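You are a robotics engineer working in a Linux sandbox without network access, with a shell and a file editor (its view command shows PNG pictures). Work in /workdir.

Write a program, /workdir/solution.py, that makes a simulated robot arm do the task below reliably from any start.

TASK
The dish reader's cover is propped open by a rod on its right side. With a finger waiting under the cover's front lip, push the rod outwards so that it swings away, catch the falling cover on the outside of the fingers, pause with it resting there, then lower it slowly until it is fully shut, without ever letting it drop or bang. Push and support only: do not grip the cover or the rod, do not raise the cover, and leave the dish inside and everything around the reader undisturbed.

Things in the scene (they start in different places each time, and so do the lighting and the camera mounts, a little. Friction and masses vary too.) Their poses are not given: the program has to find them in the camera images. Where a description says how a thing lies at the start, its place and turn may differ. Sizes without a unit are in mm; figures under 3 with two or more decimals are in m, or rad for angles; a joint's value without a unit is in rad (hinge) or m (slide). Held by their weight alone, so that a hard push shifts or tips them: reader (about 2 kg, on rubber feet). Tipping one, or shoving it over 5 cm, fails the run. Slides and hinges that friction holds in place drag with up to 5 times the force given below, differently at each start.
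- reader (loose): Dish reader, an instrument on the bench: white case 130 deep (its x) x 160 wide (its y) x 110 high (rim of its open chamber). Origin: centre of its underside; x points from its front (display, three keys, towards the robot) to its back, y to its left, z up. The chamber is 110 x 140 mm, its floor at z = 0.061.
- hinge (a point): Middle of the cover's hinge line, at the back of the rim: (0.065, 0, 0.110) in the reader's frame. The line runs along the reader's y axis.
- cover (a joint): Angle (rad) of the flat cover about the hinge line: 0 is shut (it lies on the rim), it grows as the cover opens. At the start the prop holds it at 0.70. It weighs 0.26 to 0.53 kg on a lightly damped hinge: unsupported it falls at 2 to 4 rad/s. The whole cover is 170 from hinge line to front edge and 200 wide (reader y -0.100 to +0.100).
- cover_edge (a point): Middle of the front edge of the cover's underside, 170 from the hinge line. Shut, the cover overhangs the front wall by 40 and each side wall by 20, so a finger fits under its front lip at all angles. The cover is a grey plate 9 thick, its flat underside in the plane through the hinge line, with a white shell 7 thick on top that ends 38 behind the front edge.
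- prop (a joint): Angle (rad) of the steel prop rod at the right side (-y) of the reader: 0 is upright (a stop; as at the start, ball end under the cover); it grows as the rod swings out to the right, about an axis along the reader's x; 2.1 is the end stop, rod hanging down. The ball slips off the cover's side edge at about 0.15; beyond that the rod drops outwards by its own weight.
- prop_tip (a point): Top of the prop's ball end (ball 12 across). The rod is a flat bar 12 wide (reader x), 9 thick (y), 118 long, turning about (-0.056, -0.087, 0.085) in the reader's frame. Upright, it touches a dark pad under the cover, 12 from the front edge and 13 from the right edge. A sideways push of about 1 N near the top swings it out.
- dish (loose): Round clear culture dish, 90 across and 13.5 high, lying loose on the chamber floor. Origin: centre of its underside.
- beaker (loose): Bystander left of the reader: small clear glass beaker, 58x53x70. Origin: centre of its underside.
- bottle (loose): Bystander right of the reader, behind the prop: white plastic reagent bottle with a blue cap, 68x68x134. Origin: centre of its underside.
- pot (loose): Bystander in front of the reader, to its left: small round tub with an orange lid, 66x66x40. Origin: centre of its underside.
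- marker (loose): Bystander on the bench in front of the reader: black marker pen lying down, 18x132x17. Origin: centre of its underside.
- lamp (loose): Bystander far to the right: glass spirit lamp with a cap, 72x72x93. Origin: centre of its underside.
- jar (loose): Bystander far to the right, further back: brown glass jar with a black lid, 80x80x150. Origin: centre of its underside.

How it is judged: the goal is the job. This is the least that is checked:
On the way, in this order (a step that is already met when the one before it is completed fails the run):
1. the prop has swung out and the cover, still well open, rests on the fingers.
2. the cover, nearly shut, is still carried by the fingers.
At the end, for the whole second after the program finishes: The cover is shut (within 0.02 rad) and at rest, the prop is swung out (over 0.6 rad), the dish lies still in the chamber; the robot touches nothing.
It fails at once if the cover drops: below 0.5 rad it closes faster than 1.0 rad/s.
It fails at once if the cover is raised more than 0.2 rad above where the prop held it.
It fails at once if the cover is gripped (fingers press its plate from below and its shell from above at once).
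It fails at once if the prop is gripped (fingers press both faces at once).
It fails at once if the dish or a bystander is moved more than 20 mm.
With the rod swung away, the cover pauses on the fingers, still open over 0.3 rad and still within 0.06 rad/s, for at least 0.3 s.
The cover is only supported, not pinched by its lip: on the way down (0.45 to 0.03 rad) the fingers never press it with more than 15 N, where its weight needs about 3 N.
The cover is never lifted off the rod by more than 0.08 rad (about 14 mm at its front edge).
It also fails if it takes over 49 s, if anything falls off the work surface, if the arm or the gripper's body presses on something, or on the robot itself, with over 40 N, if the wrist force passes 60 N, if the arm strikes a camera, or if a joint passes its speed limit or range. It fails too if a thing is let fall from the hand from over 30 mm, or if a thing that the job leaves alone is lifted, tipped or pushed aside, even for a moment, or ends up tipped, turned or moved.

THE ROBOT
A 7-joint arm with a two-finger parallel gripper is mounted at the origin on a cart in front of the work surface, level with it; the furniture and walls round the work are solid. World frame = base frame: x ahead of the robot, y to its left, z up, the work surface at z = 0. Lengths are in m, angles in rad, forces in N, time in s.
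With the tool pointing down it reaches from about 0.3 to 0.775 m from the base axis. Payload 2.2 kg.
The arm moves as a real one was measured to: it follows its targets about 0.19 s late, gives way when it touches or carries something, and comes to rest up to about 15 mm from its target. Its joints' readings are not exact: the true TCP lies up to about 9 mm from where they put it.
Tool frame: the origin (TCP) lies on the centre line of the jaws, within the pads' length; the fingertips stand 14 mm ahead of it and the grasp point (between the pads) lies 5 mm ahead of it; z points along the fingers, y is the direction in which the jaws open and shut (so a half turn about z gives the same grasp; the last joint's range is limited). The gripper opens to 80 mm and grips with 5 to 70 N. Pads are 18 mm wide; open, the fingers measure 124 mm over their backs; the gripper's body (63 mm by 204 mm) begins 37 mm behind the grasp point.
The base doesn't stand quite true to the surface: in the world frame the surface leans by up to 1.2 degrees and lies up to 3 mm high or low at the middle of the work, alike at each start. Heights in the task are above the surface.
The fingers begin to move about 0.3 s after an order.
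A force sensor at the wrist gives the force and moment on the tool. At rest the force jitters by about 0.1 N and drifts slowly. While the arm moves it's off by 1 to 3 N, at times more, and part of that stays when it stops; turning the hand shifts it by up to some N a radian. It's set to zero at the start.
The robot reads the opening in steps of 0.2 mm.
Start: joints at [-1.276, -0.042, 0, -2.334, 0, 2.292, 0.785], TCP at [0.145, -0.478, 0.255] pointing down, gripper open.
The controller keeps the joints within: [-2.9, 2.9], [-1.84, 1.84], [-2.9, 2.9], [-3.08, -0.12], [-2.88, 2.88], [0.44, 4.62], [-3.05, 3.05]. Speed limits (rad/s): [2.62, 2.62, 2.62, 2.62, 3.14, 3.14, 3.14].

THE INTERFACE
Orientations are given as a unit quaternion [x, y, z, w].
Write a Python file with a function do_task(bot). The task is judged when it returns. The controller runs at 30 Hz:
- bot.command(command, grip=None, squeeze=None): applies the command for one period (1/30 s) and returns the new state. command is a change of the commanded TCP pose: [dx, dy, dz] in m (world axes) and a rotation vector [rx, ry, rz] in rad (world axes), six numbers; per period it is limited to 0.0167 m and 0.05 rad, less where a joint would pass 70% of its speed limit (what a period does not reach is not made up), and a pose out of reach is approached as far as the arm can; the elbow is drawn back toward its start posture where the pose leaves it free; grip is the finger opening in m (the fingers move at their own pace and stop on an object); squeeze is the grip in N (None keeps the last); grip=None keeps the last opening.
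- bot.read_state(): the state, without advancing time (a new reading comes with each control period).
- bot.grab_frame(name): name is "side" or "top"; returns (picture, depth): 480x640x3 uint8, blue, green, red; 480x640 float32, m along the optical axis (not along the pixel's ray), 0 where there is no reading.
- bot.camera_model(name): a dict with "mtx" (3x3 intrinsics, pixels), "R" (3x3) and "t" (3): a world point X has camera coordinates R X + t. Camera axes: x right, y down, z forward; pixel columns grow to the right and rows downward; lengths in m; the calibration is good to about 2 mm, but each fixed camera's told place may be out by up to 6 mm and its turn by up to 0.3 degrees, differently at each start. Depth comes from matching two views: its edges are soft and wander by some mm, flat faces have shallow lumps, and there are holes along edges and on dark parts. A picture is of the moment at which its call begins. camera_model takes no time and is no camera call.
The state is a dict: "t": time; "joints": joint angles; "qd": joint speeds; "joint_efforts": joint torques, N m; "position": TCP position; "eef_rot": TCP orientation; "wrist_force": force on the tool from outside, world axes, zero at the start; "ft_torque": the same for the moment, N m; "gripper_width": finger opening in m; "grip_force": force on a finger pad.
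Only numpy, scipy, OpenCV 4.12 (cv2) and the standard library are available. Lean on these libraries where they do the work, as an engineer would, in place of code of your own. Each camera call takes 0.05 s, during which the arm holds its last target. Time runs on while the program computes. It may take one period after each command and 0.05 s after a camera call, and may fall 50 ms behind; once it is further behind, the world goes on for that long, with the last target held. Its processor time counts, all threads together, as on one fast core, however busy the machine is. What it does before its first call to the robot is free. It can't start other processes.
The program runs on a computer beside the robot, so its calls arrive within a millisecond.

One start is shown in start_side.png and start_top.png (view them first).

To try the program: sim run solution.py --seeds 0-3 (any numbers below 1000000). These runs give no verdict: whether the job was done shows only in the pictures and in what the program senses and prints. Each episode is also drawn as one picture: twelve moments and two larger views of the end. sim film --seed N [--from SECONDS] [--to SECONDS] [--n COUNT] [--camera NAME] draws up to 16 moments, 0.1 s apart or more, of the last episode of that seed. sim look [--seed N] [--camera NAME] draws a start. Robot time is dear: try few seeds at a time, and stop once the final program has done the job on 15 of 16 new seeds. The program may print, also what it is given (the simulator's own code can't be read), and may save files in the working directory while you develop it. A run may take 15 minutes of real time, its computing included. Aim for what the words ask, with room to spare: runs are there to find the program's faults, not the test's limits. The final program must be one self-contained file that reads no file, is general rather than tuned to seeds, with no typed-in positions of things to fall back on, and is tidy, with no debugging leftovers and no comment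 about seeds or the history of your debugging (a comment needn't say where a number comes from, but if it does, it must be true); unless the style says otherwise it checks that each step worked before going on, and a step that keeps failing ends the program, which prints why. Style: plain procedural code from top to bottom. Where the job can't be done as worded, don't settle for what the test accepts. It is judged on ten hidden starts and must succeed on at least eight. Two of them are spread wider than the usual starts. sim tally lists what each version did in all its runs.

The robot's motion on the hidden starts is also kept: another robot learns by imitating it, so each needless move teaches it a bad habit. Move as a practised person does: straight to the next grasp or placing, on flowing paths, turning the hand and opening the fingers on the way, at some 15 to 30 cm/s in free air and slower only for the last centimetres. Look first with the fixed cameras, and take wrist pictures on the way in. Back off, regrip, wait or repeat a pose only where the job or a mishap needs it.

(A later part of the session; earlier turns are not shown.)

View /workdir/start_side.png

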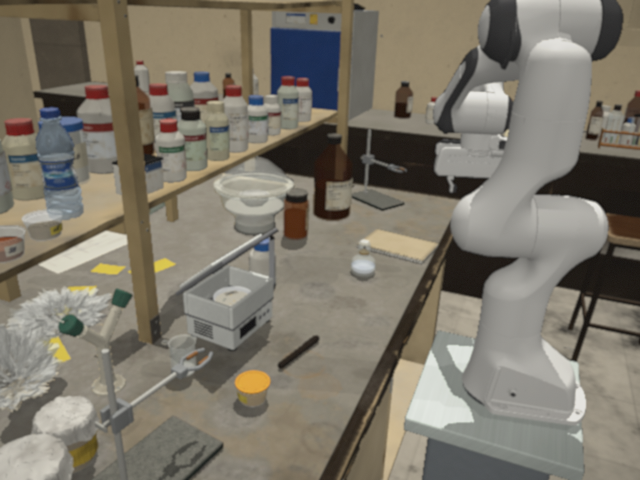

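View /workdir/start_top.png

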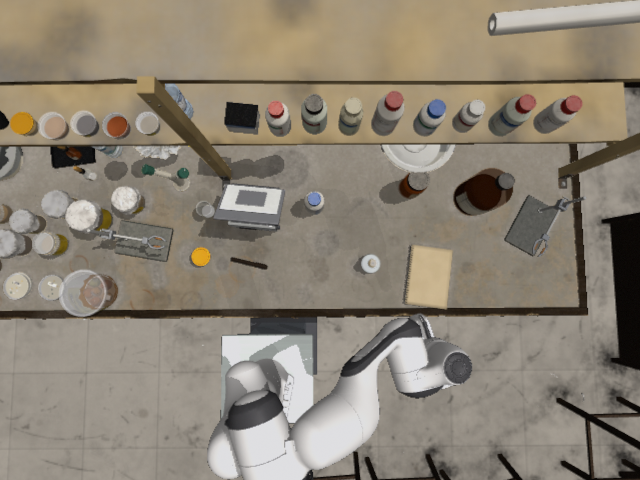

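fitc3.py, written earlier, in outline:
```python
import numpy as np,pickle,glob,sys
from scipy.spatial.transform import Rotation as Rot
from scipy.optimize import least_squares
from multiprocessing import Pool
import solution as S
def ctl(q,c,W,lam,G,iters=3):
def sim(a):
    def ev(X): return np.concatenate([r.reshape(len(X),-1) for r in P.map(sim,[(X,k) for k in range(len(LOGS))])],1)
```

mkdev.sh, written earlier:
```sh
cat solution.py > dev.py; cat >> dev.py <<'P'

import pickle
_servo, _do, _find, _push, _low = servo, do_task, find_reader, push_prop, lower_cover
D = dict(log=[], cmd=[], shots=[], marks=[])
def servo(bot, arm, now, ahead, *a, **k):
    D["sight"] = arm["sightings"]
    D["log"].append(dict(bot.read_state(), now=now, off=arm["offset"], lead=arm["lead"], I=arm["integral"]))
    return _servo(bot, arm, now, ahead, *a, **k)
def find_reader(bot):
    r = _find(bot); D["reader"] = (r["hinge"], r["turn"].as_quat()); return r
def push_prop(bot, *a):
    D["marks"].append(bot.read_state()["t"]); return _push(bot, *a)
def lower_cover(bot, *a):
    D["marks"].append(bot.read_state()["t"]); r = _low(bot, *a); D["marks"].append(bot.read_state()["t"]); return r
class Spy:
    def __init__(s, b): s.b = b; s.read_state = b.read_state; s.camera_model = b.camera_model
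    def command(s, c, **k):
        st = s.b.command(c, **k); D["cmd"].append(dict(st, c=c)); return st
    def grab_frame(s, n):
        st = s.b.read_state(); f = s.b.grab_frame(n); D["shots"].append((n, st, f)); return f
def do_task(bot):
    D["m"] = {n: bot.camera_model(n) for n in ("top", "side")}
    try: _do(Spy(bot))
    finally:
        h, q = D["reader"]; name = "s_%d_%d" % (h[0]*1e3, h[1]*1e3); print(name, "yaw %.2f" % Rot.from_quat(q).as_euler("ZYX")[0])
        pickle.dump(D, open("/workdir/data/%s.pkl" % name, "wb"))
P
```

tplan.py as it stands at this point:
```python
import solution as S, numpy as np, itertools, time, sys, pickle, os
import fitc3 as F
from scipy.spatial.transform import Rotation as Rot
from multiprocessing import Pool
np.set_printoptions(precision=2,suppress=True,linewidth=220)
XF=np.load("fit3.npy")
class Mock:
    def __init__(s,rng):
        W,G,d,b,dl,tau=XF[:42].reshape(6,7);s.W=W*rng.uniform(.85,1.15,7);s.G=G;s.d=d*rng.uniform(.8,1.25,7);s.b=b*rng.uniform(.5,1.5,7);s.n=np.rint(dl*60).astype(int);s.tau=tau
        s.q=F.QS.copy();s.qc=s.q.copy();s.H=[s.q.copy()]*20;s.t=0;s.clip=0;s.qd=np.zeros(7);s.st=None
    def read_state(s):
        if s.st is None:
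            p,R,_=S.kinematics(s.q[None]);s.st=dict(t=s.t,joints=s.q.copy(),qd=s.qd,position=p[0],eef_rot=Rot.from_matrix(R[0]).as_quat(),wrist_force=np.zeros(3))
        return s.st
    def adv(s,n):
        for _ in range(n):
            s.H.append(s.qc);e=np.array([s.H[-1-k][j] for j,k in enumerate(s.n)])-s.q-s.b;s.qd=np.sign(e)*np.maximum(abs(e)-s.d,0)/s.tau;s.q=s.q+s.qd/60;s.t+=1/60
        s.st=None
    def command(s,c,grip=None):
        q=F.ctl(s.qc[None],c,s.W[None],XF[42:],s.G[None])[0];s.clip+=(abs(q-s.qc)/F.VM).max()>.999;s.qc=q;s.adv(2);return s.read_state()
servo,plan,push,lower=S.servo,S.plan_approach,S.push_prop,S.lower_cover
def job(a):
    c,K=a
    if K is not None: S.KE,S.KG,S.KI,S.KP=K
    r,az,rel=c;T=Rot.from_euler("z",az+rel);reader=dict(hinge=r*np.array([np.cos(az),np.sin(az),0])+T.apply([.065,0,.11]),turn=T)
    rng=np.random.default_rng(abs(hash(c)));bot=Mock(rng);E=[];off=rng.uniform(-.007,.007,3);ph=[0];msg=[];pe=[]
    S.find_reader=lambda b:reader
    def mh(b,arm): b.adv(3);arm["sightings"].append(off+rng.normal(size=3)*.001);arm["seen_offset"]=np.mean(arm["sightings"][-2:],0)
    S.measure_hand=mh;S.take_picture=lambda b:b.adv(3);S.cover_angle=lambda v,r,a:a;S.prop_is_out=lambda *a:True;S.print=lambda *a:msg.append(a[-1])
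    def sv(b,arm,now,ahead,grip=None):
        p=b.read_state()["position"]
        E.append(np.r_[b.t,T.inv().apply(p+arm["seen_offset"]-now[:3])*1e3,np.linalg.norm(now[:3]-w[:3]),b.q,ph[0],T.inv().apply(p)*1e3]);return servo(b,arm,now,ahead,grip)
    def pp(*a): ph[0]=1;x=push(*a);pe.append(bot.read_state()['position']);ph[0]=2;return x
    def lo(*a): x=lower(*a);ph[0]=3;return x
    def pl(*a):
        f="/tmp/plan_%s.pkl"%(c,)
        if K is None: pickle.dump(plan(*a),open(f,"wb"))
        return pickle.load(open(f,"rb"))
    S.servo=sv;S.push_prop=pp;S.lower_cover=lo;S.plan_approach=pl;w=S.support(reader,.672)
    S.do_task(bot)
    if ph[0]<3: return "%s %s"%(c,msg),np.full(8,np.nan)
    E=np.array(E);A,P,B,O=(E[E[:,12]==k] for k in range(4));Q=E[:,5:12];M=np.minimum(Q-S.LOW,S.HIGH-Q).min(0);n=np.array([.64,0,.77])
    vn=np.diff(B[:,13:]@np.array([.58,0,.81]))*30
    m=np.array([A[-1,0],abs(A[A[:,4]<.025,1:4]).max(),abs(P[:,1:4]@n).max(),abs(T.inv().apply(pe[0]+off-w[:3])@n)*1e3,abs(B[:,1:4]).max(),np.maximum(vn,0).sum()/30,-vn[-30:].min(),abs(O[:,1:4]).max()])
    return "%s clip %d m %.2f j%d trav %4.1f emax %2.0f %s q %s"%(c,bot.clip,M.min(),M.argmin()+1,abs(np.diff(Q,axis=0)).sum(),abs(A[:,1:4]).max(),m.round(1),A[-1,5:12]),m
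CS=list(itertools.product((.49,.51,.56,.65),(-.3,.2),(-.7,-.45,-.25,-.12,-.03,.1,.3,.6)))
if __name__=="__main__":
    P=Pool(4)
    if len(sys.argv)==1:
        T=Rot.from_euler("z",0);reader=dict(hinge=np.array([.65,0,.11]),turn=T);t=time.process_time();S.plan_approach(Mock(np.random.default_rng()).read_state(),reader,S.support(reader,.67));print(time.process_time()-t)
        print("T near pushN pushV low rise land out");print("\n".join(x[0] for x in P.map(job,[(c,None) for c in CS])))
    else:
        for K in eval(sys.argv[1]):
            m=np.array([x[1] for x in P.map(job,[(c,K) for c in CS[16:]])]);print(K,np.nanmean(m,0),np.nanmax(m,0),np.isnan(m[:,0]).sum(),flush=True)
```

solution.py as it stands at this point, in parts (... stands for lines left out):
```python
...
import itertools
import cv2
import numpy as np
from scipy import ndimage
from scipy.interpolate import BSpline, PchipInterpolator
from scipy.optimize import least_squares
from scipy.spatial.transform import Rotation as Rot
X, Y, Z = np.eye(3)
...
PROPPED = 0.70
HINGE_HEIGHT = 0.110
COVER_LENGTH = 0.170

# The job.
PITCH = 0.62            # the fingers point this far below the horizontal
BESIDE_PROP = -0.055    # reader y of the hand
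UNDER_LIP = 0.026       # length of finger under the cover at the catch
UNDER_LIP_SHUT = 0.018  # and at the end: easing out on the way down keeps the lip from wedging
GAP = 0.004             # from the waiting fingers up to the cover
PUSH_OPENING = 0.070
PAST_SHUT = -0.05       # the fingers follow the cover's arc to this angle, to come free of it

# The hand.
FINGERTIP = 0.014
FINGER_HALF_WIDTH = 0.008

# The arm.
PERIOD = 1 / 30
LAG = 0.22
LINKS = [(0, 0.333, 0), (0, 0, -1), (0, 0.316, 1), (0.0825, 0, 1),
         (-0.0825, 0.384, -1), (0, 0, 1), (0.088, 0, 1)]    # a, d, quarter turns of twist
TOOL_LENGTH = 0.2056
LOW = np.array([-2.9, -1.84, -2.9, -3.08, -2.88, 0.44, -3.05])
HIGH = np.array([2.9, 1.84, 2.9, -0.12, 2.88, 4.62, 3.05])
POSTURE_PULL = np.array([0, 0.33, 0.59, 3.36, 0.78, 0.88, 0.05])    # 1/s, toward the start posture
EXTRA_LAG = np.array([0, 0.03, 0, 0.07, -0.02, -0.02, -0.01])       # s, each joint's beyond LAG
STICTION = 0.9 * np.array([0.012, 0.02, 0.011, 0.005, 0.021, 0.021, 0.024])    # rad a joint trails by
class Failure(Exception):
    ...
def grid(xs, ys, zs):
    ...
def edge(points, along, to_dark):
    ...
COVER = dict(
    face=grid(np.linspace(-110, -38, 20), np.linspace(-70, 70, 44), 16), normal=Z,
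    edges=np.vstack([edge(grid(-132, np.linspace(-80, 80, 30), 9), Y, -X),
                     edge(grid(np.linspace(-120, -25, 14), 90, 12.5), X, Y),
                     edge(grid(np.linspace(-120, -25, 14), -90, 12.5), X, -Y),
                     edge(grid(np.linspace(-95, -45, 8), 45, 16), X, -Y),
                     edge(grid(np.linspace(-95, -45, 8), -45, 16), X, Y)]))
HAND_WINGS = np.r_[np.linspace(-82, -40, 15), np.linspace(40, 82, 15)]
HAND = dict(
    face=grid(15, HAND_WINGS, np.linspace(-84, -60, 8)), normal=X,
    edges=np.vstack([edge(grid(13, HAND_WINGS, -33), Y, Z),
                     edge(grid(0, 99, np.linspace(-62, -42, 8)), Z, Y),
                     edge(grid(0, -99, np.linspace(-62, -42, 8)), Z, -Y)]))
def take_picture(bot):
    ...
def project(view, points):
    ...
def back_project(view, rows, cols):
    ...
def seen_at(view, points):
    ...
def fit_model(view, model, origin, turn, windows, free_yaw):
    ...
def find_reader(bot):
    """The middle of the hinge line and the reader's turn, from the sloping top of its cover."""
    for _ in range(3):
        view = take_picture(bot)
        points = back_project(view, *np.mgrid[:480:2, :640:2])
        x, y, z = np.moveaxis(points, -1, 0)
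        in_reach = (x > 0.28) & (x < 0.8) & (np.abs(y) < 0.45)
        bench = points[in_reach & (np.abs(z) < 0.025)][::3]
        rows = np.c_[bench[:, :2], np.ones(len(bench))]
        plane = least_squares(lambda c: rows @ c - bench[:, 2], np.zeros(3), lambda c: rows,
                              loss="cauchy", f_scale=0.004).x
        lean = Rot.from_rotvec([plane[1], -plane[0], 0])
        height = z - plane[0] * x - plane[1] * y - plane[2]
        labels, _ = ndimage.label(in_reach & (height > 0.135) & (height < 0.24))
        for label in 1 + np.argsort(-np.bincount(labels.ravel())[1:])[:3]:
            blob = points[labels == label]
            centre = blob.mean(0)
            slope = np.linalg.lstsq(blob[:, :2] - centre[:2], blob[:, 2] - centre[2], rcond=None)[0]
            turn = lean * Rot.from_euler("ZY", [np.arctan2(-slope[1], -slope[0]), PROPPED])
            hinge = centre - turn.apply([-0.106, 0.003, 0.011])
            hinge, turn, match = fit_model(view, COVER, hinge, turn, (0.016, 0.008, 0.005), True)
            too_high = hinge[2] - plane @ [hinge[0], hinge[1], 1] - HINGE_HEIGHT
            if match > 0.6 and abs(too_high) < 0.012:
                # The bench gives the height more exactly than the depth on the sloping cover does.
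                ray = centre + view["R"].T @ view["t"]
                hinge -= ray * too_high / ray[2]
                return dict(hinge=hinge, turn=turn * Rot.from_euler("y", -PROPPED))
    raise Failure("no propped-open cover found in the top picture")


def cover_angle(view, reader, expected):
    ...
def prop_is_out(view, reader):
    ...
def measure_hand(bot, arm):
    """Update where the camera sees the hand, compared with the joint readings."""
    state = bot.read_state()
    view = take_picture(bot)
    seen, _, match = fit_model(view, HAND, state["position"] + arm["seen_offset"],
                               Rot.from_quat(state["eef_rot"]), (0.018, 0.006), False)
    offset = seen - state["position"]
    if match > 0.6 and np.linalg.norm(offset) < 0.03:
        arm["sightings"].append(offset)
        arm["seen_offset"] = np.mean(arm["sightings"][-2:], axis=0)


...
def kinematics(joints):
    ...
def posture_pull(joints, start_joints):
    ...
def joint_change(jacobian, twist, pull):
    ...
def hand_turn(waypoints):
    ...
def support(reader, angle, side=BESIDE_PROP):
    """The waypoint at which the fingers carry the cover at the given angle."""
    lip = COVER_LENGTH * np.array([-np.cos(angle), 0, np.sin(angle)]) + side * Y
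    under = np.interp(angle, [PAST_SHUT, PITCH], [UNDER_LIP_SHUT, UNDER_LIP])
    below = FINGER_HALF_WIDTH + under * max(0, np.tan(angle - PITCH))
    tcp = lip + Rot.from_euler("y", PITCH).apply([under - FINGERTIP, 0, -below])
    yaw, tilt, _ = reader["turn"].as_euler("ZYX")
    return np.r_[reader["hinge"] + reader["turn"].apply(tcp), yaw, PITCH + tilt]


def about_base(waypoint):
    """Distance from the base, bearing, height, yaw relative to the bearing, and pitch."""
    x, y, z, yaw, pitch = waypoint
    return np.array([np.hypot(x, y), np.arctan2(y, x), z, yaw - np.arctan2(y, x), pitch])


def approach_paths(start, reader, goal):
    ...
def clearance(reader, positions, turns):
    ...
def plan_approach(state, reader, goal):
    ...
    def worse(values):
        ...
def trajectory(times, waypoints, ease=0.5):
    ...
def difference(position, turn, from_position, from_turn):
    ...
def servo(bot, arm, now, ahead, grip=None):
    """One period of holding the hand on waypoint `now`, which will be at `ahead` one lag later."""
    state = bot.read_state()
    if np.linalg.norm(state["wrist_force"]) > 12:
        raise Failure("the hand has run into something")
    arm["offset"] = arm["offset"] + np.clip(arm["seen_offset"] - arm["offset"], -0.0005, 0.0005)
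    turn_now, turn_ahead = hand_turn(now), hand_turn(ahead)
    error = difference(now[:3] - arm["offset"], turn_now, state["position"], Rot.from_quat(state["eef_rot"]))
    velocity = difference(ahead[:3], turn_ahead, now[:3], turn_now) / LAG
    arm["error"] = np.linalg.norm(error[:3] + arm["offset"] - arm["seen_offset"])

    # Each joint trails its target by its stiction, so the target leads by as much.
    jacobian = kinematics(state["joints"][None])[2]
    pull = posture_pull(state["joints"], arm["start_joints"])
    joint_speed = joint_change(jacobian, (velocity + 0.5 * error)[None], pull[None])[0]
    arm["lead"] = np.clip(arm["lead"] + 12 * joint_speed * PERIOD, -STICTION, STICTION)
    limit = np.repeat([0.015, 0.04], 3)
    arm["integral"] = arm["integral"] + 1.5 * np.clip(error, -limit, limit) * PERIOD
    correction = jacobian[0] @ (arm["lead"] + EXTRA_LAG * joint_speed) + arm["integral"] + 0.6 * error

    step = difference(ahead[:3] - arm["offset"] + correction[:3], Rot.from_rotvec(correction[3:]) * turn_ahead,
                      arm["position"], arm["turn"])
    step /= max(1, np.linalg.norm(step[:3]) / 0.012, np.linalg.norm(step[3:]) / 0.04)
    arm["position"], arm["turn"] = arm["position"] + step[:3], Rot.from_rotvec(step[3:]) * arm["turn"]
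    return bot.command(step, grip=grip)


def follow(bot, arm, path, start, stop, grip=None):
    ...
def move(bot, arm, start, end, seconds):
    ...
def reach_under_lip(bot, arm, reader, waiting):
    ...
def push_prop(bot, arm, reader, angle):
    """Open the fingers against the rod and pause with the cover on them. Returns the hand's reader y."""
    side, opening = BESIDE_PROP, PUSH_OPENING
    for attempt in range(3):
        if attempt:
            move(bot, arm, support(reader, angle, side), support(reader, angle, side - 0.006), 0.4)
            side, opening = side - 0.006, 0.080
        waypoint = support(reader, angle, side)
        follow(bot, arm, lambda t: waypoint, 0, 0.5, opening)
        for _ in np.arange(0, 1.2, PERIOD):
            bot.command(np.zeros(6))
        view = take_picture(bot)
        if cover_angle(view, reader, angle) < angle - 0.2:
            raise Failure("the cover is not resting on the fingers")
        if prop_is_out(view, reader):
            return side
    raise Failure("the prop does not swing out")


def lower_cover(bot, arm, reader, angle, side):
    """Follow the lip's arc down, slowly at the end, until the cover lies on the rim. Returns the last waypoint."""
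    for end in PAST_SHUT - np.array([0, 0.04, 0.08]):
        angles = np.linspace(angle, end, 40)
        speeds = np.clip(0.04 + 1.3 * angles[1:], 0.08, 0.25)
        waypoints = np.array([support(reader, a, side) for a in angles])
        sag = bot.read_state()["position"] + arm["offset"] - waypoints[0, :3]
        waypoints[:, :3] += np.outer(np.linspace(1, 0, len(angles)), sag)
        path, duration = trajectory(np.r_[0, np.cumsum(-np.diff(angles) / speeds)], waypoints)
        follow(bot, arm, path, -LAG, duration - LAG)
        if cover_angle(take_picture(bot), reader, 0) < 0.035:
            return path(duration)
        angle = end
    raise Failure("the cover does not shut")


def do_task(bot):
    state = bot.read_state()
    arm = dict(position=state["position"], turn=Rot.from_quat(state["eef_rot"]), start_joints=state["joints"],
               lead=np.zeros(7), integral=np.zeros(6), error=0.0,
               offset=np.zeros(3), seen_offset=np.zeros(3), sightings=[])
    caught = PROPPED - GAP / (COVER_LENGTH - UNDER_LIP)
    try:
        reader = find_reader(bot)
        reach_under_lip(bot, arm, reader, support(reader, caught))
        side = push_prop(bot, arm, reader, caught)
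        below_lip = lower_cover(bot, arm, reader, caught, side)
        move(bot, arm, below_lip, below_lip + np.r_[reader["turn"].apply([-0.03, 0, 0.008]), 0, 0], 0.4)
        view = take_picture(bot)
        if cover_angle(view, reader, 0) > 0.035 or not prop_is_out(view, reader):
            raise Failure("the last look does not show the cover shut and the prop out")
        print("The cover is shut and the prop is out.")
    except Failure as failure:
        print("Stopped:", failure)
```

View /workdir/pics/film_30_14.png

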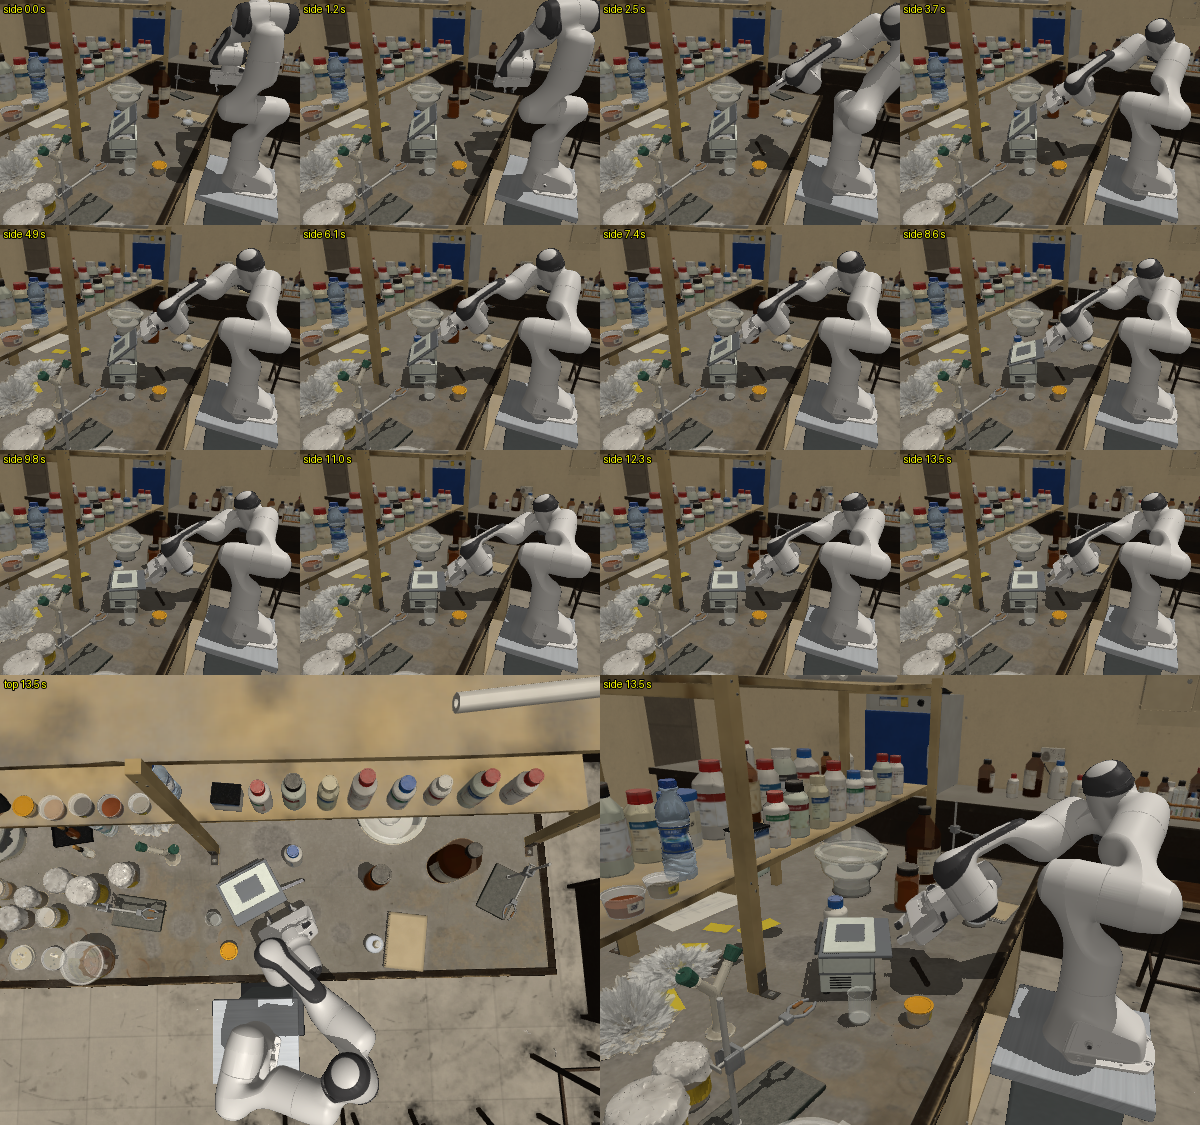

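```bash
cd /workdir; sed -i 's/data\/\[pr\]_\*/data\/[prs]_*/' fitc3.py; cp fit3.npy fit3_old.npy; OMP_NUM_THREADS=1 python3 fitc3.py; cat > an13.py <<'E'
import fitc3 as F,numpy as np,cv2
x=np.load("fit3.npy");W,G=x[:7],x[7:14];rows=[]
for k,(f,T,C,M) in enumerate(F.LOGS):
    if "s_690" not in f and "s_610" not in f: continue
    q=M[:1];Q=[]
    for c in C: q=F.ctl(q,c,W[None],x[42:],G[None]);Q.append(q[0])
    Q=np.array(Q);R=F.sim((x[None],k))[0];V=np.gradient(M,T,axis=0);col=[]
    for j in range(7):
        im=np.full((220,950,3),255,np.uint8);cv2.line(im,(0,110),(950,110),(200,200,200))
        for y,c in(((Q-M)[:,j]*2000,(255,0,0)),(V[:,j]*500,(0,0,255)),(R[:,j]*2000,(0,160,0))):
            cv2.polylines(im,[np.c_[(T-3)*100,110-y].astype(np.int32)],False,c)
        cv2.putText(im,"q%d"%(j+1),(5,15),0,.5,0);im[-1]=0;col.append(im)
    rows.append(np.vstack(col))
cv2.imwrite("a.png",np.hstack(rows))
E
python3 an13.py
```

View /workdir/a.png

```text
W [-0.0119  0.376   0.1585  3.1938  0.9479  0.2354 -0.136 ]
G [1.     0.8869 0.9028 0.7159 1.     0.9553 1.    ]
d [0.0147 0.0212 0.0133 0.0082 0.0198 0.0217 0.025 ]
b [-0.     -0.0111 -0.0066  0.0034  0.0017  0.0063 -0.0041]
delay [0.1065 0.1209 0.1114 0.1252 0.1038 0.0982 0.1034]
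tau [0.1094 0.1206 0.1138 0.1249 0.1057 0.101  0.1063]
0.023591383285899756
data/p_6247.pkl [0.0082 0.0122 0.0064 0.0117 0.0175 0.0141 0.0254] [0.0359 0.0245 0.0265 0.0112 0.0442 0.0083 0.0539]
data/p_6331.pkl [0.0096 0.0084 0.0128 0.0132 0.0045 0.0094 0.0047] [0.0136 0.0057 0.0144 0.0087 0.0063 0.0042 0.0056]
data/r_569_39.pkl [0.0185 0.0166 0.0207 0.0251 0.0098 0.014  0.0046] [0.0217 0.0062 0.0143 0.0175 0.0256 0.0065 0.0148]
data/r_610_38.pkl [0.0128 0.0055 0.0093 0.0197 0.0126 0.0131 0.0072] [0.0276 0.0043 0.0209 0.013  0.0023 0.0081 0.0067]
data/r_617_-136.pkl [0.008  0.0108 0.0128 0.0134 0.0187 0.0125 0.0207] [0.01   0.0067 0.0064 0.0081 0.013  0.0037 0.011 ]
data/r_697_-1.pkl [0.0139 0.0082 0.0071 0.0134 0.007  0.0109 0.0088] [0.0154 0.005  0.0092 0.0087 0.0075 0.0063 0.0067]
data/s_569_39.pkl [0.3504 0.0525 0.3484 0.0128 0.0396 0.0363 0.1662] [0.0813 0.0234 0.0842 0.0085 0.0207 0.0094 0.0454]
data/s_610_38.pkl [0.0053 0.0102 0.0084 0.0118 0.0272 0.0135 0.0297] [0.0067 0.0049 0.0121 0.0066 0.0242 0.0048 0.0211]
data/s_617_-136.pkl [0.0084 0.0105 0.0118 0.0127 0.0209 0.0125 0.0228] [0.0112 0.0057 0.0064 0.0083 0.016  0.0042 0.0139]
data/s_690_19.pkl [0.0739 0.0142 0.0872 0.0123 0.0314 0.0205 0.0525] [0.0313 0.0079 0.0266 0.0069 0.0081 0.0108 0.0183]
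/workdir/fitc3.py:19: RuntimeWarning: divide by zero encountered in power
  pp,RR,J=S.kinematics(q);e=np.c_[p-pp,np.cross(RR,R,axis=1).sum(2)/2];Jt=J.swapaxes(1,2);g=G-1;z=W*(QS-q);mg=.35+g[:,2:3];pw=1+g[:,3:4]*3;z=z+(6+20*g[:,1:2])*(np.maximum(0,(S.LOW-q)/mg+1)**pw-np.maximum(0,(q-S.HIGH)/mg+1)**pw);z=z/iters/30
/workdir/fitc3.py:19: RuntimeWarning: divide by zero encountered in power
  pp,RR,J=S.kinematics(q);e=np.c_[p-pp,np.cross(RR,R,axis=1).sum(2)/2];Jt=J.swapaxes(1,2);g=G-1;z=W*(QS-q);mg=.35+g[:,2:3];pw=1+g[:,3:4]*3;z=z+(6+20*g[:,1:2])*(np.maximum(0,(S.LOW-q)/mg+1)**pw-np.maximum(0,(q-S.HIGH)/mg+1)**pw);z=z/iters/30
/workdir/fitc3.py:19: RuntimeWarning: invalid value encountered in subtract
  pp,RR,J=S.kinematics(q);e=np.c_[p-pp,np.cross(RR,R,axis=1).sum(2)/2];Jt=J.swapaxes(1,2);g=G-1;z=W*(QS-q);mg=.35+g[:,2:3];pw=1+g[:,3:4]*3;z=z+(6+20*g[:,1:2])*(np.maximum(0,(S.LOW-q)/mg+1)**pw-np.maximum(0,(q-S.HIGH)/mg+1)**pw);z=z/iters/30
/workdir/fitc3.py:19: RuntimeWarning: invalid value encountered in subtract
  pp,RR,J=S.kinematics(q);e=np.c_[p-pp,np.cross(RR,R,axis=1).sum(2)/2];Jt=J.swapaxes(1,2);g=G-1;z=W*(QS-q);mg=.35+g[:,2:3];pw=1+g[:,3:4]*3;z=z+(6+20*g[:,1:2])*(np.maximum(0,(S.LOW-q)/mg+1)**pw-np.maximum(0,(q-S.HIGH)/mg+1)**pw);z=z/iters/30
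/workdir/fitc3.py:19: RuntimeWarning: divide by zero encountered in power
  pp,RR,J=S.kinematics(q);e=np.c_[p-pp,np.cross(RR,R,axis=1).sum(2)/2];Jt=J.swapaxes(1,2);g=G-1;z=W*(QS-q);mg=.35+g[:,2:3];pw=1+g[:,3:4]*3;z=z+(6+20*g[:,1:2])*(np.maximum(0,(S.LOW-q)/mg+1)**pw-np.maximum(0,(q-S.HIGH)/mg+1)**pw);z=z/iters/30
/workdir/fitc3.py:19: RuntimeWarning: divide by zero encountered in power
  pp,RR,J=S.kinematics(q);e=np.c_[p-pp,np.cross(RR,R,axis=1).sum(2)/2];Jt=J.swapaxes(1,2);g=G-1;z=W*(QS-q);mg=.35+g[:,2:3];pw=1+g[:,3:4]*3;z=z+(6+20*g[:,1:2])*(np.maximum(0,(S.LOW-q)/mg+1)**pw-np.maximum(0,(q-S.HIGH)/mg+1)**pw);z=z/iters/30
/workdir/fitc3.py:19: RuntimeWarning: invalid value encountered in subtract
  pp,RR,J=S.kinematics(q);e=np.c_[p-pp,np.cross(RR,R,axis=1).sum(2)/2];Jt=J.swapaxes(1,2);g=G-1;z=W*(QS-q);mg=.35+g[:,2:3];pw=1+g[:,3:4]*3;z=z+(6+20*g[:,1:2])*(np.maximum(0,(S.LOW-q)/mg+1)**pw-np.maximum(0,(q-S.HIGH)/mg+1)**pw);z=z/iters/30
/workdir/fitc3.py:19: RuntimeWarning: invalid value encountered in subtract
  pp,RR,J=S.kinematics(q);e=np.c_[p-pp,np.cross(RR,R,axis=1).sum(2)/2];Jt=J.swapaxes(1,2);g=G-1;z=W*(QS-q);mg=.35+g[:,2:3];pw=1+g[:,3:4]*3;z=z+(6+20*g[:,1:2])*(np.maximum(0,(S.LOW-q)/mg+1)**pw-np.maximum(0,(q-S.HIGH)/mg+1)**pw);z=z/iters/30
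```

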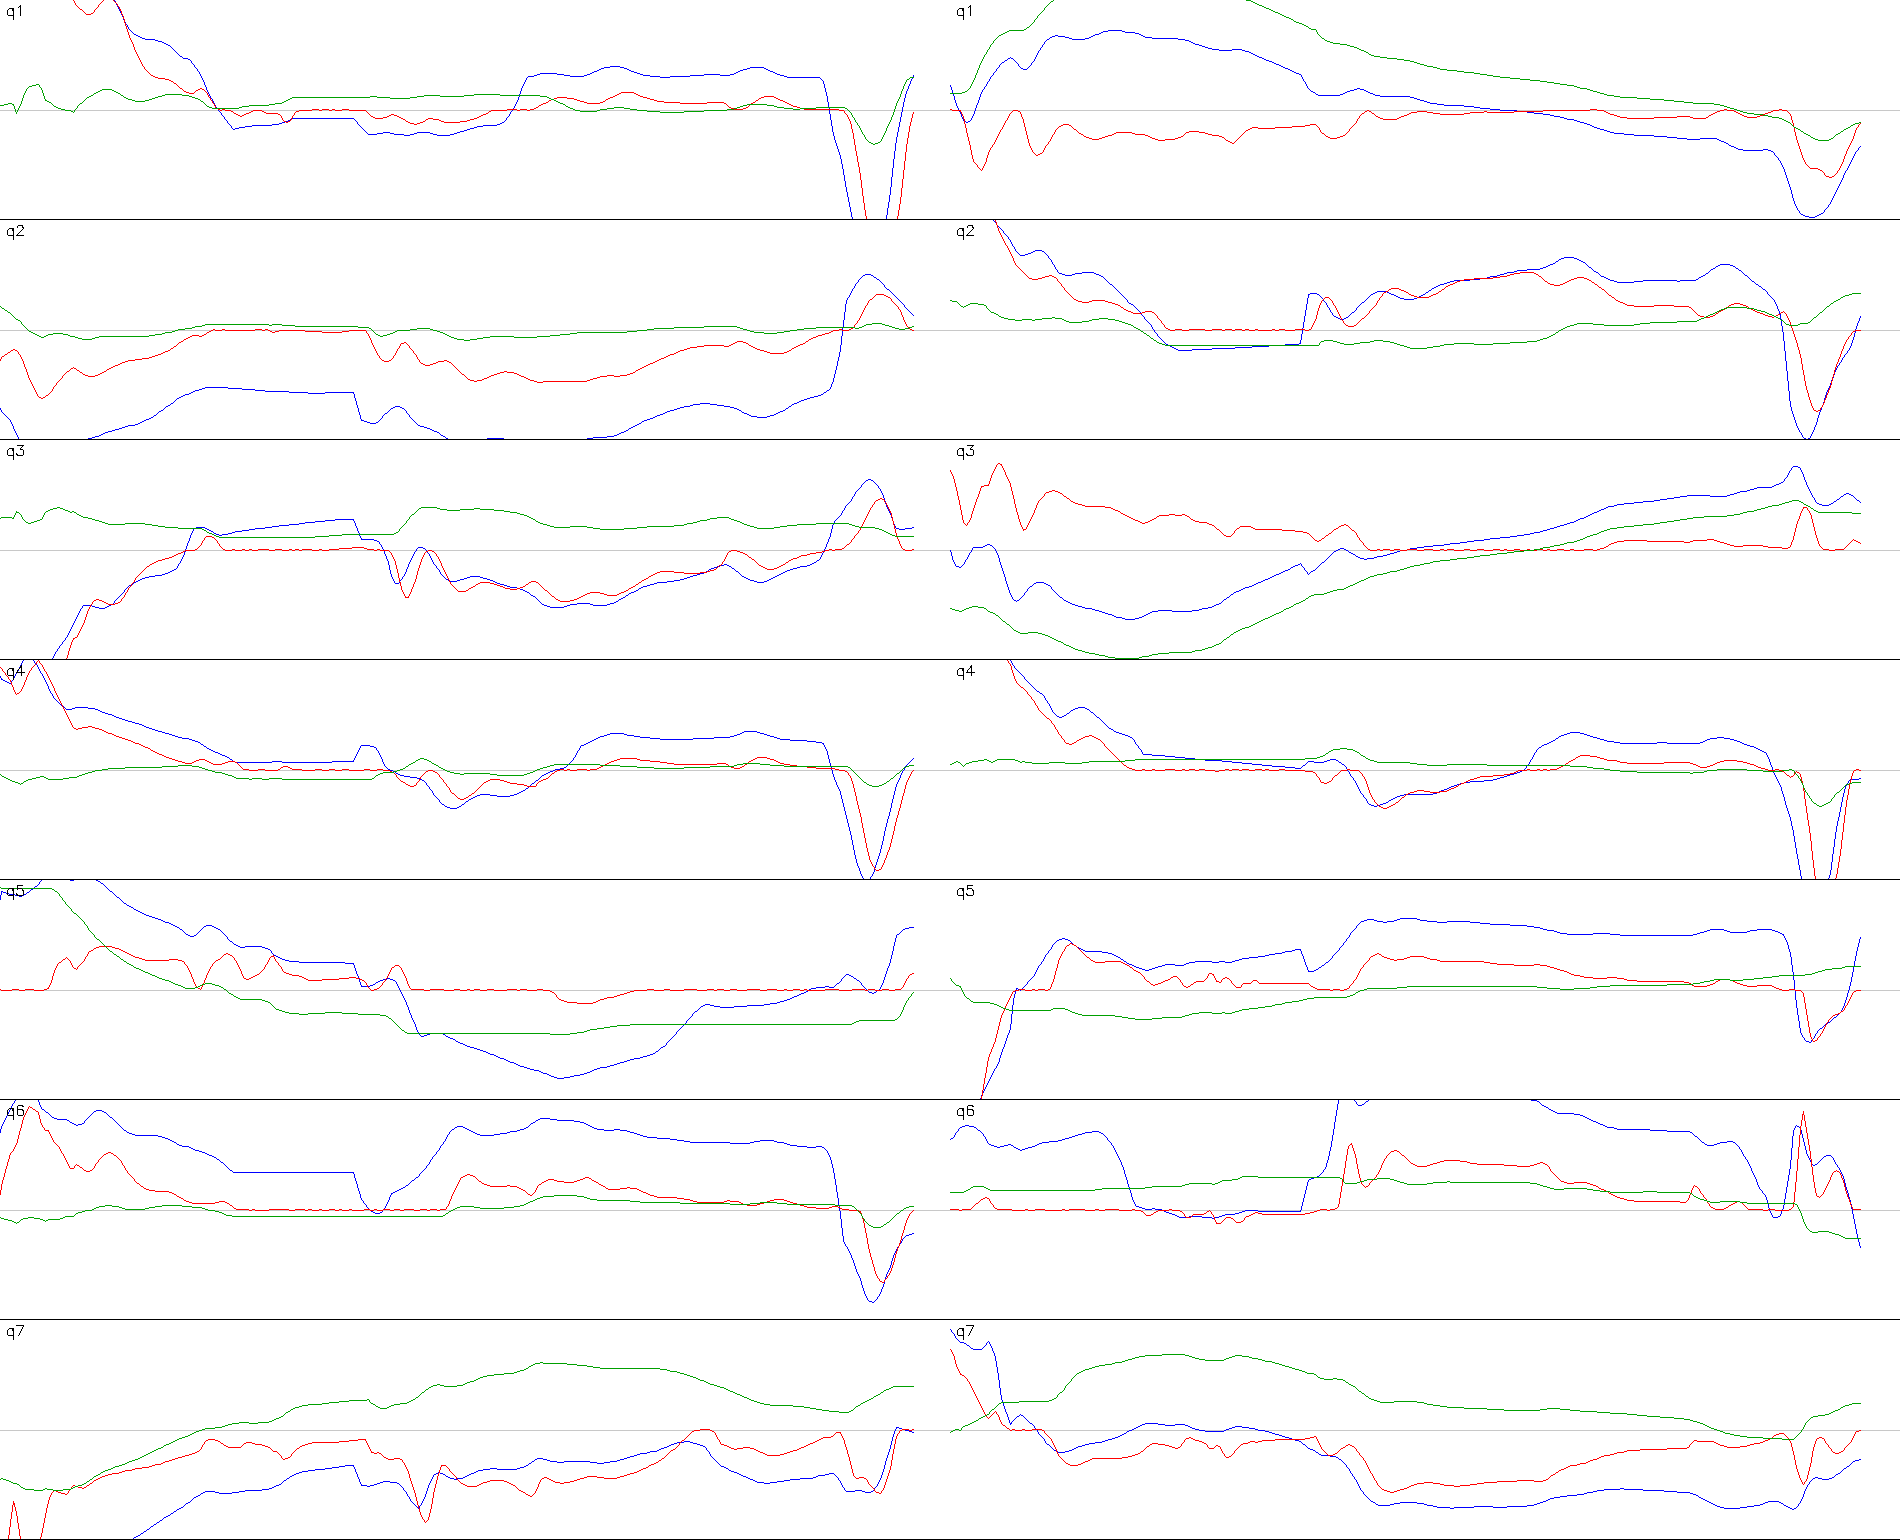

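```bash
cd /workdir; cp fit3_old.npy fit3.npy; python3 - <<'E'
s=open("solution.py").read()
def between(a,b,new):
    global s
    i=s.index(a);j=s.index(b,i) if b else len(s);s=s[:i]+new+s[j:]
s=s.replace("GAP = 0.004 ","GAP = 0.005 ").replace("PAST_SHUT = -0.05 ","PAST_SHUT = -0.06 ")
between("    below = FINGER","def about_base",'''    # Close to the base the hand steepens on the way down, which keeps the wrist off its limit.
    steeper = np.interp(np.hypot(*reader["hinge"][:2]), [0.56, 0.63], [EX, 0])
    pitch = PITCH + np.interp(angle, [PAST_SHUT, PITCH], [steeper, 0])
    below = FINGER_HALF_WIDTH + under * max(0, np.tan(angle - pitch))
    tcp = lip + Rot.from_euler("y", pitch).apply([under - FINGERTIP, 0, -below])
    yaw, tilt, _ = reader["turn"].as_euler("ZYX")
    return np.r_[reader["hinge"] + reader["turn"].apply(tcp), yaw, pitch + tilt]


''')
s=s.replace('''    arm["lead"] = np.clip(arm["lead"] + 12 * joint_speed * PERIOD,''','''    eagerness = np.clip(KS * np.abs(joint_speed), KL, KH)
    arm["lead"] = np.clip(arm["lead"] + eagerness * joint_speed * PERIOD,''')
s=s.replace('''    step /= max(1,''','''    if arm.pop("rested", False):    # take up from the present target without a jolt
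        arm["integral"], step = arm["integral"] - step, np.zeros(6)
    step /= max(1,''')
s=s.replace('''        for _ in np.arange(0, 1.2, PERIOD):
            bot.command(np.zeros(6))
''','''        rest(bot, arm, 1.2)
''')
s=s.replace('''def move(''','''def rest(bot, arm, seconds):
    """Leave the arm's target as it is."""
    for _ in np.arange(0, seconds, PERIOD):
        bot.command(np.zeros(6))
    arm["rested"] = True


def move(''')
s=s.replace(" Returns the last waypoint.","").replace("return path(duration)\n        angle = end","return\n        angle = end")
s=s.replace('''def do_task(''','''def withdraw(bot, arm, reader):
    """Draw the fingers back and a little down. Without the servo's lead they cannot jump up to the lip."""
    for share in np.diff((1 - np.cos(np.linspace(0, np.pi, 16))) / 2):
        bot.command(np.r_[reader["turn"].apply([-0.032, 0, -0.003]) * share, 0, 0, 0])
    rest(bot, arm, LAG)

EX,KS,KL,KH=.08,250,2,15

def do_task(''')
between("        below_lip = lower","        view = take_picture(bot)\n        if cover_angle(view, reader, 0)","        lower_cover(bot, arm, reader, caught, side)\n        withdraw(bot, arm, reader)\n")
open("solution.py","w").write(s)
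t=open("tplan.py").read()
t=t.replace("S.KE,S.KG,S.KI,S.KP=K","S.EX,S.KS,S.KL,S.KH=K")
t=t.replace("np.maximum(abs(e)-s.d,0)/s.tau","np.where((s.qd==0)&(abs(e)<s.d*1.15),0,np.maximum(abs(e)-s.d,0))/s.tau;s.qd[abs(s.qd)<1e-3]=0").replace("s.st=None\n    def command","s.st=None;s.all.append(s.q)\n    def command").replace("s.clip=0;","s.clip=0;s.all=[];")
t=t.replace("ph[0]=3;","ph[0]=3;pe.append(len(bot.all));").replace("abs(O[:,1:4]).max()])","out.max(),O[-1,0]*1e3,O[-1,2]*1e3])").replace("    vn=np.diff","    O=T.inv().apply(S.kinematics(np.array(bot.all[pe[1]:]))[0]+off-reader['hinge']);out=O@np.array([.58,0,.81])*1e3-T.inv().apply(S.support(reader,0)[:3]-reader['hinge'])@np.array([.58,0,.81])*1e3\n    vn=np.diff").replace("np.full(8,","np.full(10,").replace(".672",".665").replace("CS[16:]","CS")
open("tplan.py","w").write(t)
E
export OMP_NUM_THREADS=1; python3 tplan.py > /tmp/o; head -35 /tmp/o;  python3 tplan.py "[(.08,250,12,12),(.08,250,2,15),(.08,120,1,15),(.08,500,3,20),(.08,250,1,8),(0,250,2,15),(.14,250,2,15)]"
```

```text
0.27491951400000003
T near pushN pushV low rise land out
(0.49, -0.3, -0.7) clip 1 m 0.07 j4 trav  9.3 emax  8 [   4.     4.3    0.8    1.     2.8    0.1   10.1   -8.4 -193.8  -18.6] q [-1.42 -0.93  1.49 -3.   -0.28  3.34  2.31]
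(0.49, -0.3, -0.45) clip 1 m 0.00 j4 trav 11.1 emax 13 [   7.8    5.     2.5    1.8    9.7    0.1   13.3   -8.1 -203.   -24.9] q [-1.76 -0.51  1.73 -3.05  0.33  3.83  1.38]
(0.49, -0.3, -0.25) clip 3 m 0.00 j4 trav  8.1 emax  7 [   3.8    3.     2.     1.3    1.7    0.    11.2   -7.3 -199.2  -22.4] q [-0.56  0.16  0.35 -3.01  0.37  4.12  0.73]
(0.49, -0.3, -0.12) clip 3 m 0.02 j4 trav  8.7 emax  8 [   3.9    5.4    1.5    0.1    1.7    0.    11.1   -6.3 -197.1  -20.6] q [-0.12  0.15 -0.27 -3.    0.    4.09  0.83]
(0.49, -0.3, -0.03) clip 2 m 0.00 j4 trav 10.6 emax  8 [   4.5    7.8    2.8    0.2    1.8    0.6   11.1   -6.5 -197.8  -20.2] q [ 0.01  0.14 -0.54 -3.01 -0.25  4.1   0.87]
(0.49, -0.3, 0.1) clip 2 m 0.08 j4 trav 11.4 emax  6 [   4.2    3.4    1.8    1.9    3.6    0.    11.9   -8.2 -199.   -22.9] q [ 1.16 -0.68 -1.69 -2.97  0.19  3.94 -0.09]
(0.49, -0.3, 0.3) clip 2 m 0.09 j4 trav 10.9 emax  7 [   3.8    2.6    0.5    2.2    4.     0.3   11.5   -9.1 -199.   -22.4] q [ 1.01 -0.95 -1.58 -2.91  0.38  3.73 -0.58]
(0.49, -0.3, 0.6) clip 0 m 0.15 j4 trav  9.7 emax  8 [   3.9    1.1    0.7    0.4    2.2    0.1   10.6   -7.2 -197.   -22. ] q [ 0.91 -0.93 -1.62 -2.78  0.3   3.28 -0.78]
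(0.49, 0.2, -0.7) clip 1 m 0.04 j4 trav  9.8 emax  7 [   4.7    3.3    1.1    0.8    3.     0.1   14.5   -9.5 -195.5  -21.9] q [-0.92 -0.89  1.57 -3.03  0.06  3.37  2.04]
(0.49, 0.2, -0.45) clip 2 m 0.02 j4 trav 11.2 emax  9 [   4.7    5.8    2.4    0.7    1.5    0.1   12.3   -6.5 -203.7  -21.9] q [-1.33 -0.48  1.79 -3.02  0.36  3.83  1.34]
(0.49, 0.2, -0.25) clip 3 m 0.00 j4 trav  8.7 emax  9 [   4.6    4.6    1.7    1.7    1.6    0.    11.2   -6.9 -199.3  -21.2] q [ 0.07  0.14  0.19 -3.02  0.33  4.11  0.76]
(0.49, 0.2, -0.12) clip 2 m 0.00 j4 trav  9.8 emax  6 [   4.7    5.1    2.5    0.1    1.8    0.    11.2   -7.1 -197.6  -21.2] q [ 0.41  0.1  -0.3  -3.03  0.01  4.08  0.82]
(0.49, 0.2, -0.03) clip 2 m 0.02 j4 trav 13.0 emax  8 [   5.     6.5    2.4    2.1    2.5    0.1   11.3   -6.6 -198.6  -20.2] q [ 0.72  0.2  -0.74 -2.98 -0.27  4.11  0.95]
(0.49, 0.2, 0.1) clip 2 m 0.05 j4 trav 12.7 emax 10 [   4.9    3.6    2.1    2.1    3.     0.9   12.1   -8.1 -198.3  -23.9] q [ 1.7  -0.73 -1.72 -2.98  0.22  4.   -0.14]
(0.49, 0.2, 0.3) clip 2 m 0.06 j4 trav 11.4 emax 11 [   4.6    4.1    1.     2.8    1.7    0.2   10.7   -8.3 -200.7  -23.3] q [ 1.49 -0.91 -1.58 -2.94  0.33  3.73 -0.54]
(0.49, 0.2, 0.6) clip 0 m 0.15 j4 trav 10.4 emax  7 [   4.6    2.     1.6    0.8    2.     0.1   12.2   -8.9 -197.7  -20.9] q [ 1.35 -0.9  -1.54 -2.78  0.4   3.23 -0.85]
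(0.51, -0.3, -0.7) clip 1 m 0.09 j4 trav  8.5 emax  8 [   4.     5.6    0.7    2.     2.1    0.    11.1   -6.6 -195.4  -20.1] q [-1.48 -0.91  1.53 -2.94 -0.17  3.33  2.2 ]
(0.51, -0.3, -0.45) clip 1 m 0.06 j4 trav  9.7 emax  9 [   4.     5.7    2.     2.8    2.     0.    12.9   -7.4 -203.6  -24. ] q [-1.83 -0.69  1.73 -2.99  0.06  3.79  1.66]
(0.51, -0.3, -0.25) clip 3 m 0.04 j4 trav  8.8 emax  7 [   3.8    6.8    1.7    0.5    2.2    0.1   11.    -7.5 -198.1  -22.1] q [-0.67  0.15  0.49 -2.96  0.42  4.07  0.68]
(0.51, -0.3, -0.12) clip 1 m 0.07 j4 trav  7.6 emax  9 [   3.9    5.5    1.5    0.3    1.8    0.    11.2   -6.2 -197.7  -20. ] q [-0.22  0.15 -0.16 -2.95  0.03  4.04  0.81]
(0.51, -0.3, -0.03) clip 2 m 0.08 j4 trav 11.0 emax  7 [   4.     5.5    1.     0.4    1.8    0.4   11.1   -6.4 -197.4  -19.8] q [ 0.05  0.22 -0.58 -2.91 -0.29  4.07  0.94]
(0.51, -0.3, 0.1) clip 2 m 0.12 j4 trav 11.0 emax  7 [   4.1    4.2    2.4    0.4    2.5    0.9   12.5   -9.1 -201.4  -26. ] q [ 1.2  -0.63 -1.73 -2.92  0.15  3.91 -0.02]
(0.51, -0.3, 0.3) clip 2 m 0.08 j4 trav 10.3 emax  7 [   3.9    3.3    0.8    1.2    1.7    0.1   10.1   -6.7 -201.2  -25.5] q [ 1.04 -0.84 -1.63 -2.87  0.24  3.69 -0.42]
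(0.51, -0.3, 0.6) clip 0 m 0.20 j4 trav  9.7 emax  7 [   4.     2.3    1.3    1.6    1.8    0.    10.1   -7.6 -197.6  -22.2] q [ 0.94 -0.91 -1.63 -2.74  0.26  3.25 -0.71]
(0.51, 0.2, -0.7) clip 2 m 0.12 j4 trav  9.1 emax 12 [   4.7    2.5    0.6    0.5    2.4    0.1   11.1   -7.6 -195.   -21.1] q [-1.02 -0.9   1.59 -2.93 -0.05  3.35  2.11]
(0.51, 0.2, -0.45) clip 2 m 0.05 j4 trav 10.4 emax  7 [   4.8    5.     1.7    0.9    1.6    0.1   11.5   -9.1 -204.7  -25.5] q [-1.26 -0.56  1.73 -2.99  0.28  3.76  1.44]
(0.51, 0.2, -0.25) clip 3 m 0.06 j4 trav  8.0 emax  6 [   4.6    6.     1.8    1.     1.7    0.1   11.1   -7.  -197.7  -21.5] q [-0.03  0.14  0.3  -2.96  0.35  4.05  0.71]
(0.51, 0.2, -0.12) clip 2 m 0.06 j4 trav  9.6 emax 10 [   4.8    6.     1.4    1.6    2.3    0.3   11.2   -7.3 -198.2  -21.4] q [ 0.37  0.19 -0.25 -2.95  0.01  4.07  0.84]
(0.51, 0.2, -0.03) clip 1 m 0.06 j4 trav 13.9 emax  9 [   5.2    9.1    1.2    0.9    2.1    0.1   11.    -5.7 -196.9  -20.3] q [ 0.71  0.25 -0.76 -2.93 -0.33  4.1   1.  ]
(0.51, 0.2, 0.1) clip 0 m 0.09 j4 trav  8.7 emax  8 [   4.8    2.9    1.     2.5    1.9    0.4   11.3   -7.5 -198.6  -22.4] q [-0.04  0.22 -0.11 -2.86 -0.49  4.05  0.85]
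(0.51, 0.2, 0.3) clip 0 m 0.09 j4 trav 10.2 emax 12 [   4.5    3.3    1.4    0.2    1.9    0.3   12.9   -7.6 -202.7  -24.4] q [-0.33  0.28 -0.   -2.71 -0.93  4.    0.93]
(0.51, 0.2, 0.6) clip 0 m 0.17 j4 trav 10.5 emax  9 [   4.7    2.4    1.4    0.3    2.     0.    12.2   -8.8 -201.8  -22.1] q [ 1.5  -0.91 -1.63 -2.71  0.33  3.27 -0.78]
(0.56, -0.3, -0.7) clip 0 m 0.17 j4 trav  7.9 emax 10 [   4.     3.2    0.3    1.3    2.6    0.    10.7   -6.1 -193.8  -21.3] q [-1.68 -0.9   1.59 -2.78 -0.29  3.33  2.26]
(0.08, 250, 12, 12) [   4.4     3.35    1.3     1.23    2.14    0.16   11.87   -6.97 -197.96  -21.47] [   7.38    9.86    2.94    4.37    9.09    1.07   36.08   -3.81 -192.18  -17.34] 0
(0.08, 250, 2, 15) [   4.41    3.39    1.42    1.47    2.47    0.18   11.77   -6.94 -198.36  -22.  ] [   7.78    9.09    3.93    5.78    9.69    0.88   19.72   -3.83 -193.77  -18.09] 0
(0.08, 120, 1, 15) [   4.42    3.51    1.48    1.81    3.06    0.23   11.75   -6.9  -198.47  -22.19] [   7.88    9.89    4.58    6.95    9.96    1.21   23.17   -3.8  -193.77  -18.09] 0
(0.08, 500, 3, 20) [   4.42    3.36    1.37    1.44    2.2     0.16   11.73   -6.92 -198.15  -21.72] [   7.28    8.86    3.04    5.05    9.21    0.72   21.85   -3.82 -193.76  -18.15] 0
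(0.08, 250, 1, 8) [   4.4     3.42    1.44    1.58    2.56    0.19   11.7    -6.92 -198.35  -22.  ] [   7.12   10.41    3.85    7.09    9.39    0.95   19.34   -3.83 -193.77  -18.08] 0
(0, 250, 2, 15) [   4.41    3.39    1.42    1.47    2.46    0.18   11.9    -7.06 -198.77  -23.72] [   7.78    9.09    3.93    5.78    8.65    0.91   19.19   -3.83 -192.98  -18.11] 0
(0.14, 250, 2, 15) [   4.41    3.39    1.42    1.47    2.42    0.18   11.77   -6.64 -198.53  -21.98] [   7.78    9.09    3.93    5.78   10.25    1.     18.92   -3.83 -194.18  -18.07] 0
```

```bash
cd /workdir; python3 - <<'E'
s=open("solution.py").read()
s=s.replace("\nEX,KS,KL,KH=.08,250,2,15\n","\n").replace("[EX, 0]","[0.08, 0]").replace("np.clip(KS * np.abs(joint_speed), KL, KH)","np.clip(400 * np.abs(joint_speed), 3, 15)")
open("solution.py","w").write(s)
E
sed -i 's/\.672/.665/g' summ.py; sh mkdev.sh; sim run dev.py --seeds 7-12 | grep -v drawn; python3 summ.py 6
```

```text
seed 7: ran (14.46 s, 0.28 s of it while the program computed)
  peaks (forces smoothed over 0.04 s; joint_speed as a share of its limit): {'wrist_N': 3.67, 'joint_speed': 0.58}
  printed:
    The cover is shut and the prop is out.
    s_576_75 yaw -0.25
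seed 8: ran (13.6 s, 0.28 s of it while the program computed)
  peaks (forces smoothed over 0.04 s; joint_speed as a share of its limit): {'wrist_N': 1.53, 'joint_speed': 0.36}
  printed:
    The cover is shut and the prop is out.
    s_544_207 yaw 0.60
seed 9: ran (13.04 s, 0.33 s of it while the program computed)
  peaks (forces smoothed over 0.04 s; joint_speed as a share of its limit): {'wrist_N': 2.12, 'joint_speed': 0.38}
  printed:
    The cover is shut and the prop is out.
    s_627_6 yaw 0.06
seed 10: ran (12.6 s, 0.32 s of it while the program computed)
  peaks (forces smoothed over 0.04 s; joint_speed as a share of its limit): {'wrist_N': 2.18, 'joint_speed': 0.36}
  printed:
    The cover is shut and the prop is out.
    s_620_-220 yaw -0.45
seed 11: ran (13.14 s, 0.29 s of it while the program computed)
  peaks (forces smoothed over 0.04 s; joint_speed as a share of its limit): {'wrist_N': 2.93, 'joint_speed': 0.42}
  printed:
    Stopped: the prop does not swing out
    s_702_-123 yaw -0.08
seed 12: ran (13.06 s, 0.28 s of it while the program computed)
  peaks (forces smoothed over 0.04 s; joint_speed as a share of its limit): {'wrist_N': 1.59, 'joint_speed': 0.39}
  printed:
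    The cover is shut and the prop is out.
    s_648_-68 yaw -0.54
6 run
s_620_-220 r 0.59 az -0.33 rel -0.12 [ 4.   5.8 10.5] sight [[-2.8, 0.6, -10.2], [-2.4, 0.9, -9.5], [-2.7, 0.7, -7.3]]
    drop 0.067 (a0 0.681) shut 0.025 tries 1 nearerr 4.6 pause err [-0.5  0.1 -1.8] pause v 1.1 load [-1.5  0.2 -0.6] rise 0.0 vmax 41 land z -6.4 (end -17.7) v 3 Fmax 2.3 moved [-0.7  0.2  1.5] 0.001 lim 0.10
s_576_75 r 0.52 az 0.18 rel -0.43 [ 5.9  7.7 12.4] sight [[2.7, 5.8, -4.0], [1.0, 3.5, -4.2], [0.5, 2.0, -6.1]]
    drop 0.045 (a0 0.694) shut 0.006 tries 1 nearerr 12.1 pause err [-1.3 -2.5 -2. ] pause v 0.0 load [-0.4  0.7 -0.5] rise 0.0 vmax 43 land z -13.7 (end -18.8) v 10 Fmax 4.3 moved [-1.   0.3  0.9] -0.000 lim 0.06
s_627_6 r 0.56 az 0.01 rel 0.06 [ 4.5  6.2 10.9] sight [[5.2, 1.9, 1.4], [5.7, 2.4, 0.8], [5.1, 3.0, 1.4]]
    drop 0.045 (a0 0.679) shut -0.004 tries 1 nearerr 4.1 pause err [-0.4  1.2 -2.9] pause v 0.1 load [-1.2  0.8 -1.4] rise 0.0 vmax 44 land z -9.5 (end -17.7) v 1 Fmax 2.6 moved [ 0.1  0.1 -0.3] -0.004 lim 0.08
s_544_207 r 0.52 az 0.34 rel 0.26 [ 5.1  6.8 11.5] sight [[-1.8, -1.6, -1.0], [-2.0, -0.6, -1.4], [-1.9, -0.3, -1.5]]
    drop 0.057 (a0 0.690) shut 0.024 tries 1 nearerr 6.5 pause err [-1.  -2.6 -3.3] pause v 0.2 load [-0.8 -0.8 -1.2] rise 0.0 vmax 52 land z -7.6 (end -18.7) v 13 Fmax 1.9 moved [-0.4  0.1  1.7] -0.000 lim 0.09
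s_702_-123 r 0.65 az -0.18 rel 0.11 [4.7] sight [[-9.5, -2.0, -6.7], [-9.3, -1.6, -6.4], [-8.7, -1.7, -6.8]]
s_648_-68 r 0.59 az -0.06 rel -0.48 [ 4.5  6.3 11. ] sight [[-1.0, 2.4, 1.5], [-0.5, 2.2, -0.1], [-0.1, 2.3, 1.1]]
    drop 0.043 (a0 0.666) shut -0.007 tries 1 nearerr 2.6 pause err [-1.   4.9 -2.3] pause v 2.0 load [-0.7  0.5 -0.3] rise 0.0 vmax 64 land z -11.3 (end -18.6) v 5 Fmax 1.6 moved [-0.7  0.4 -0.7] -0.000 lim 0.17
```

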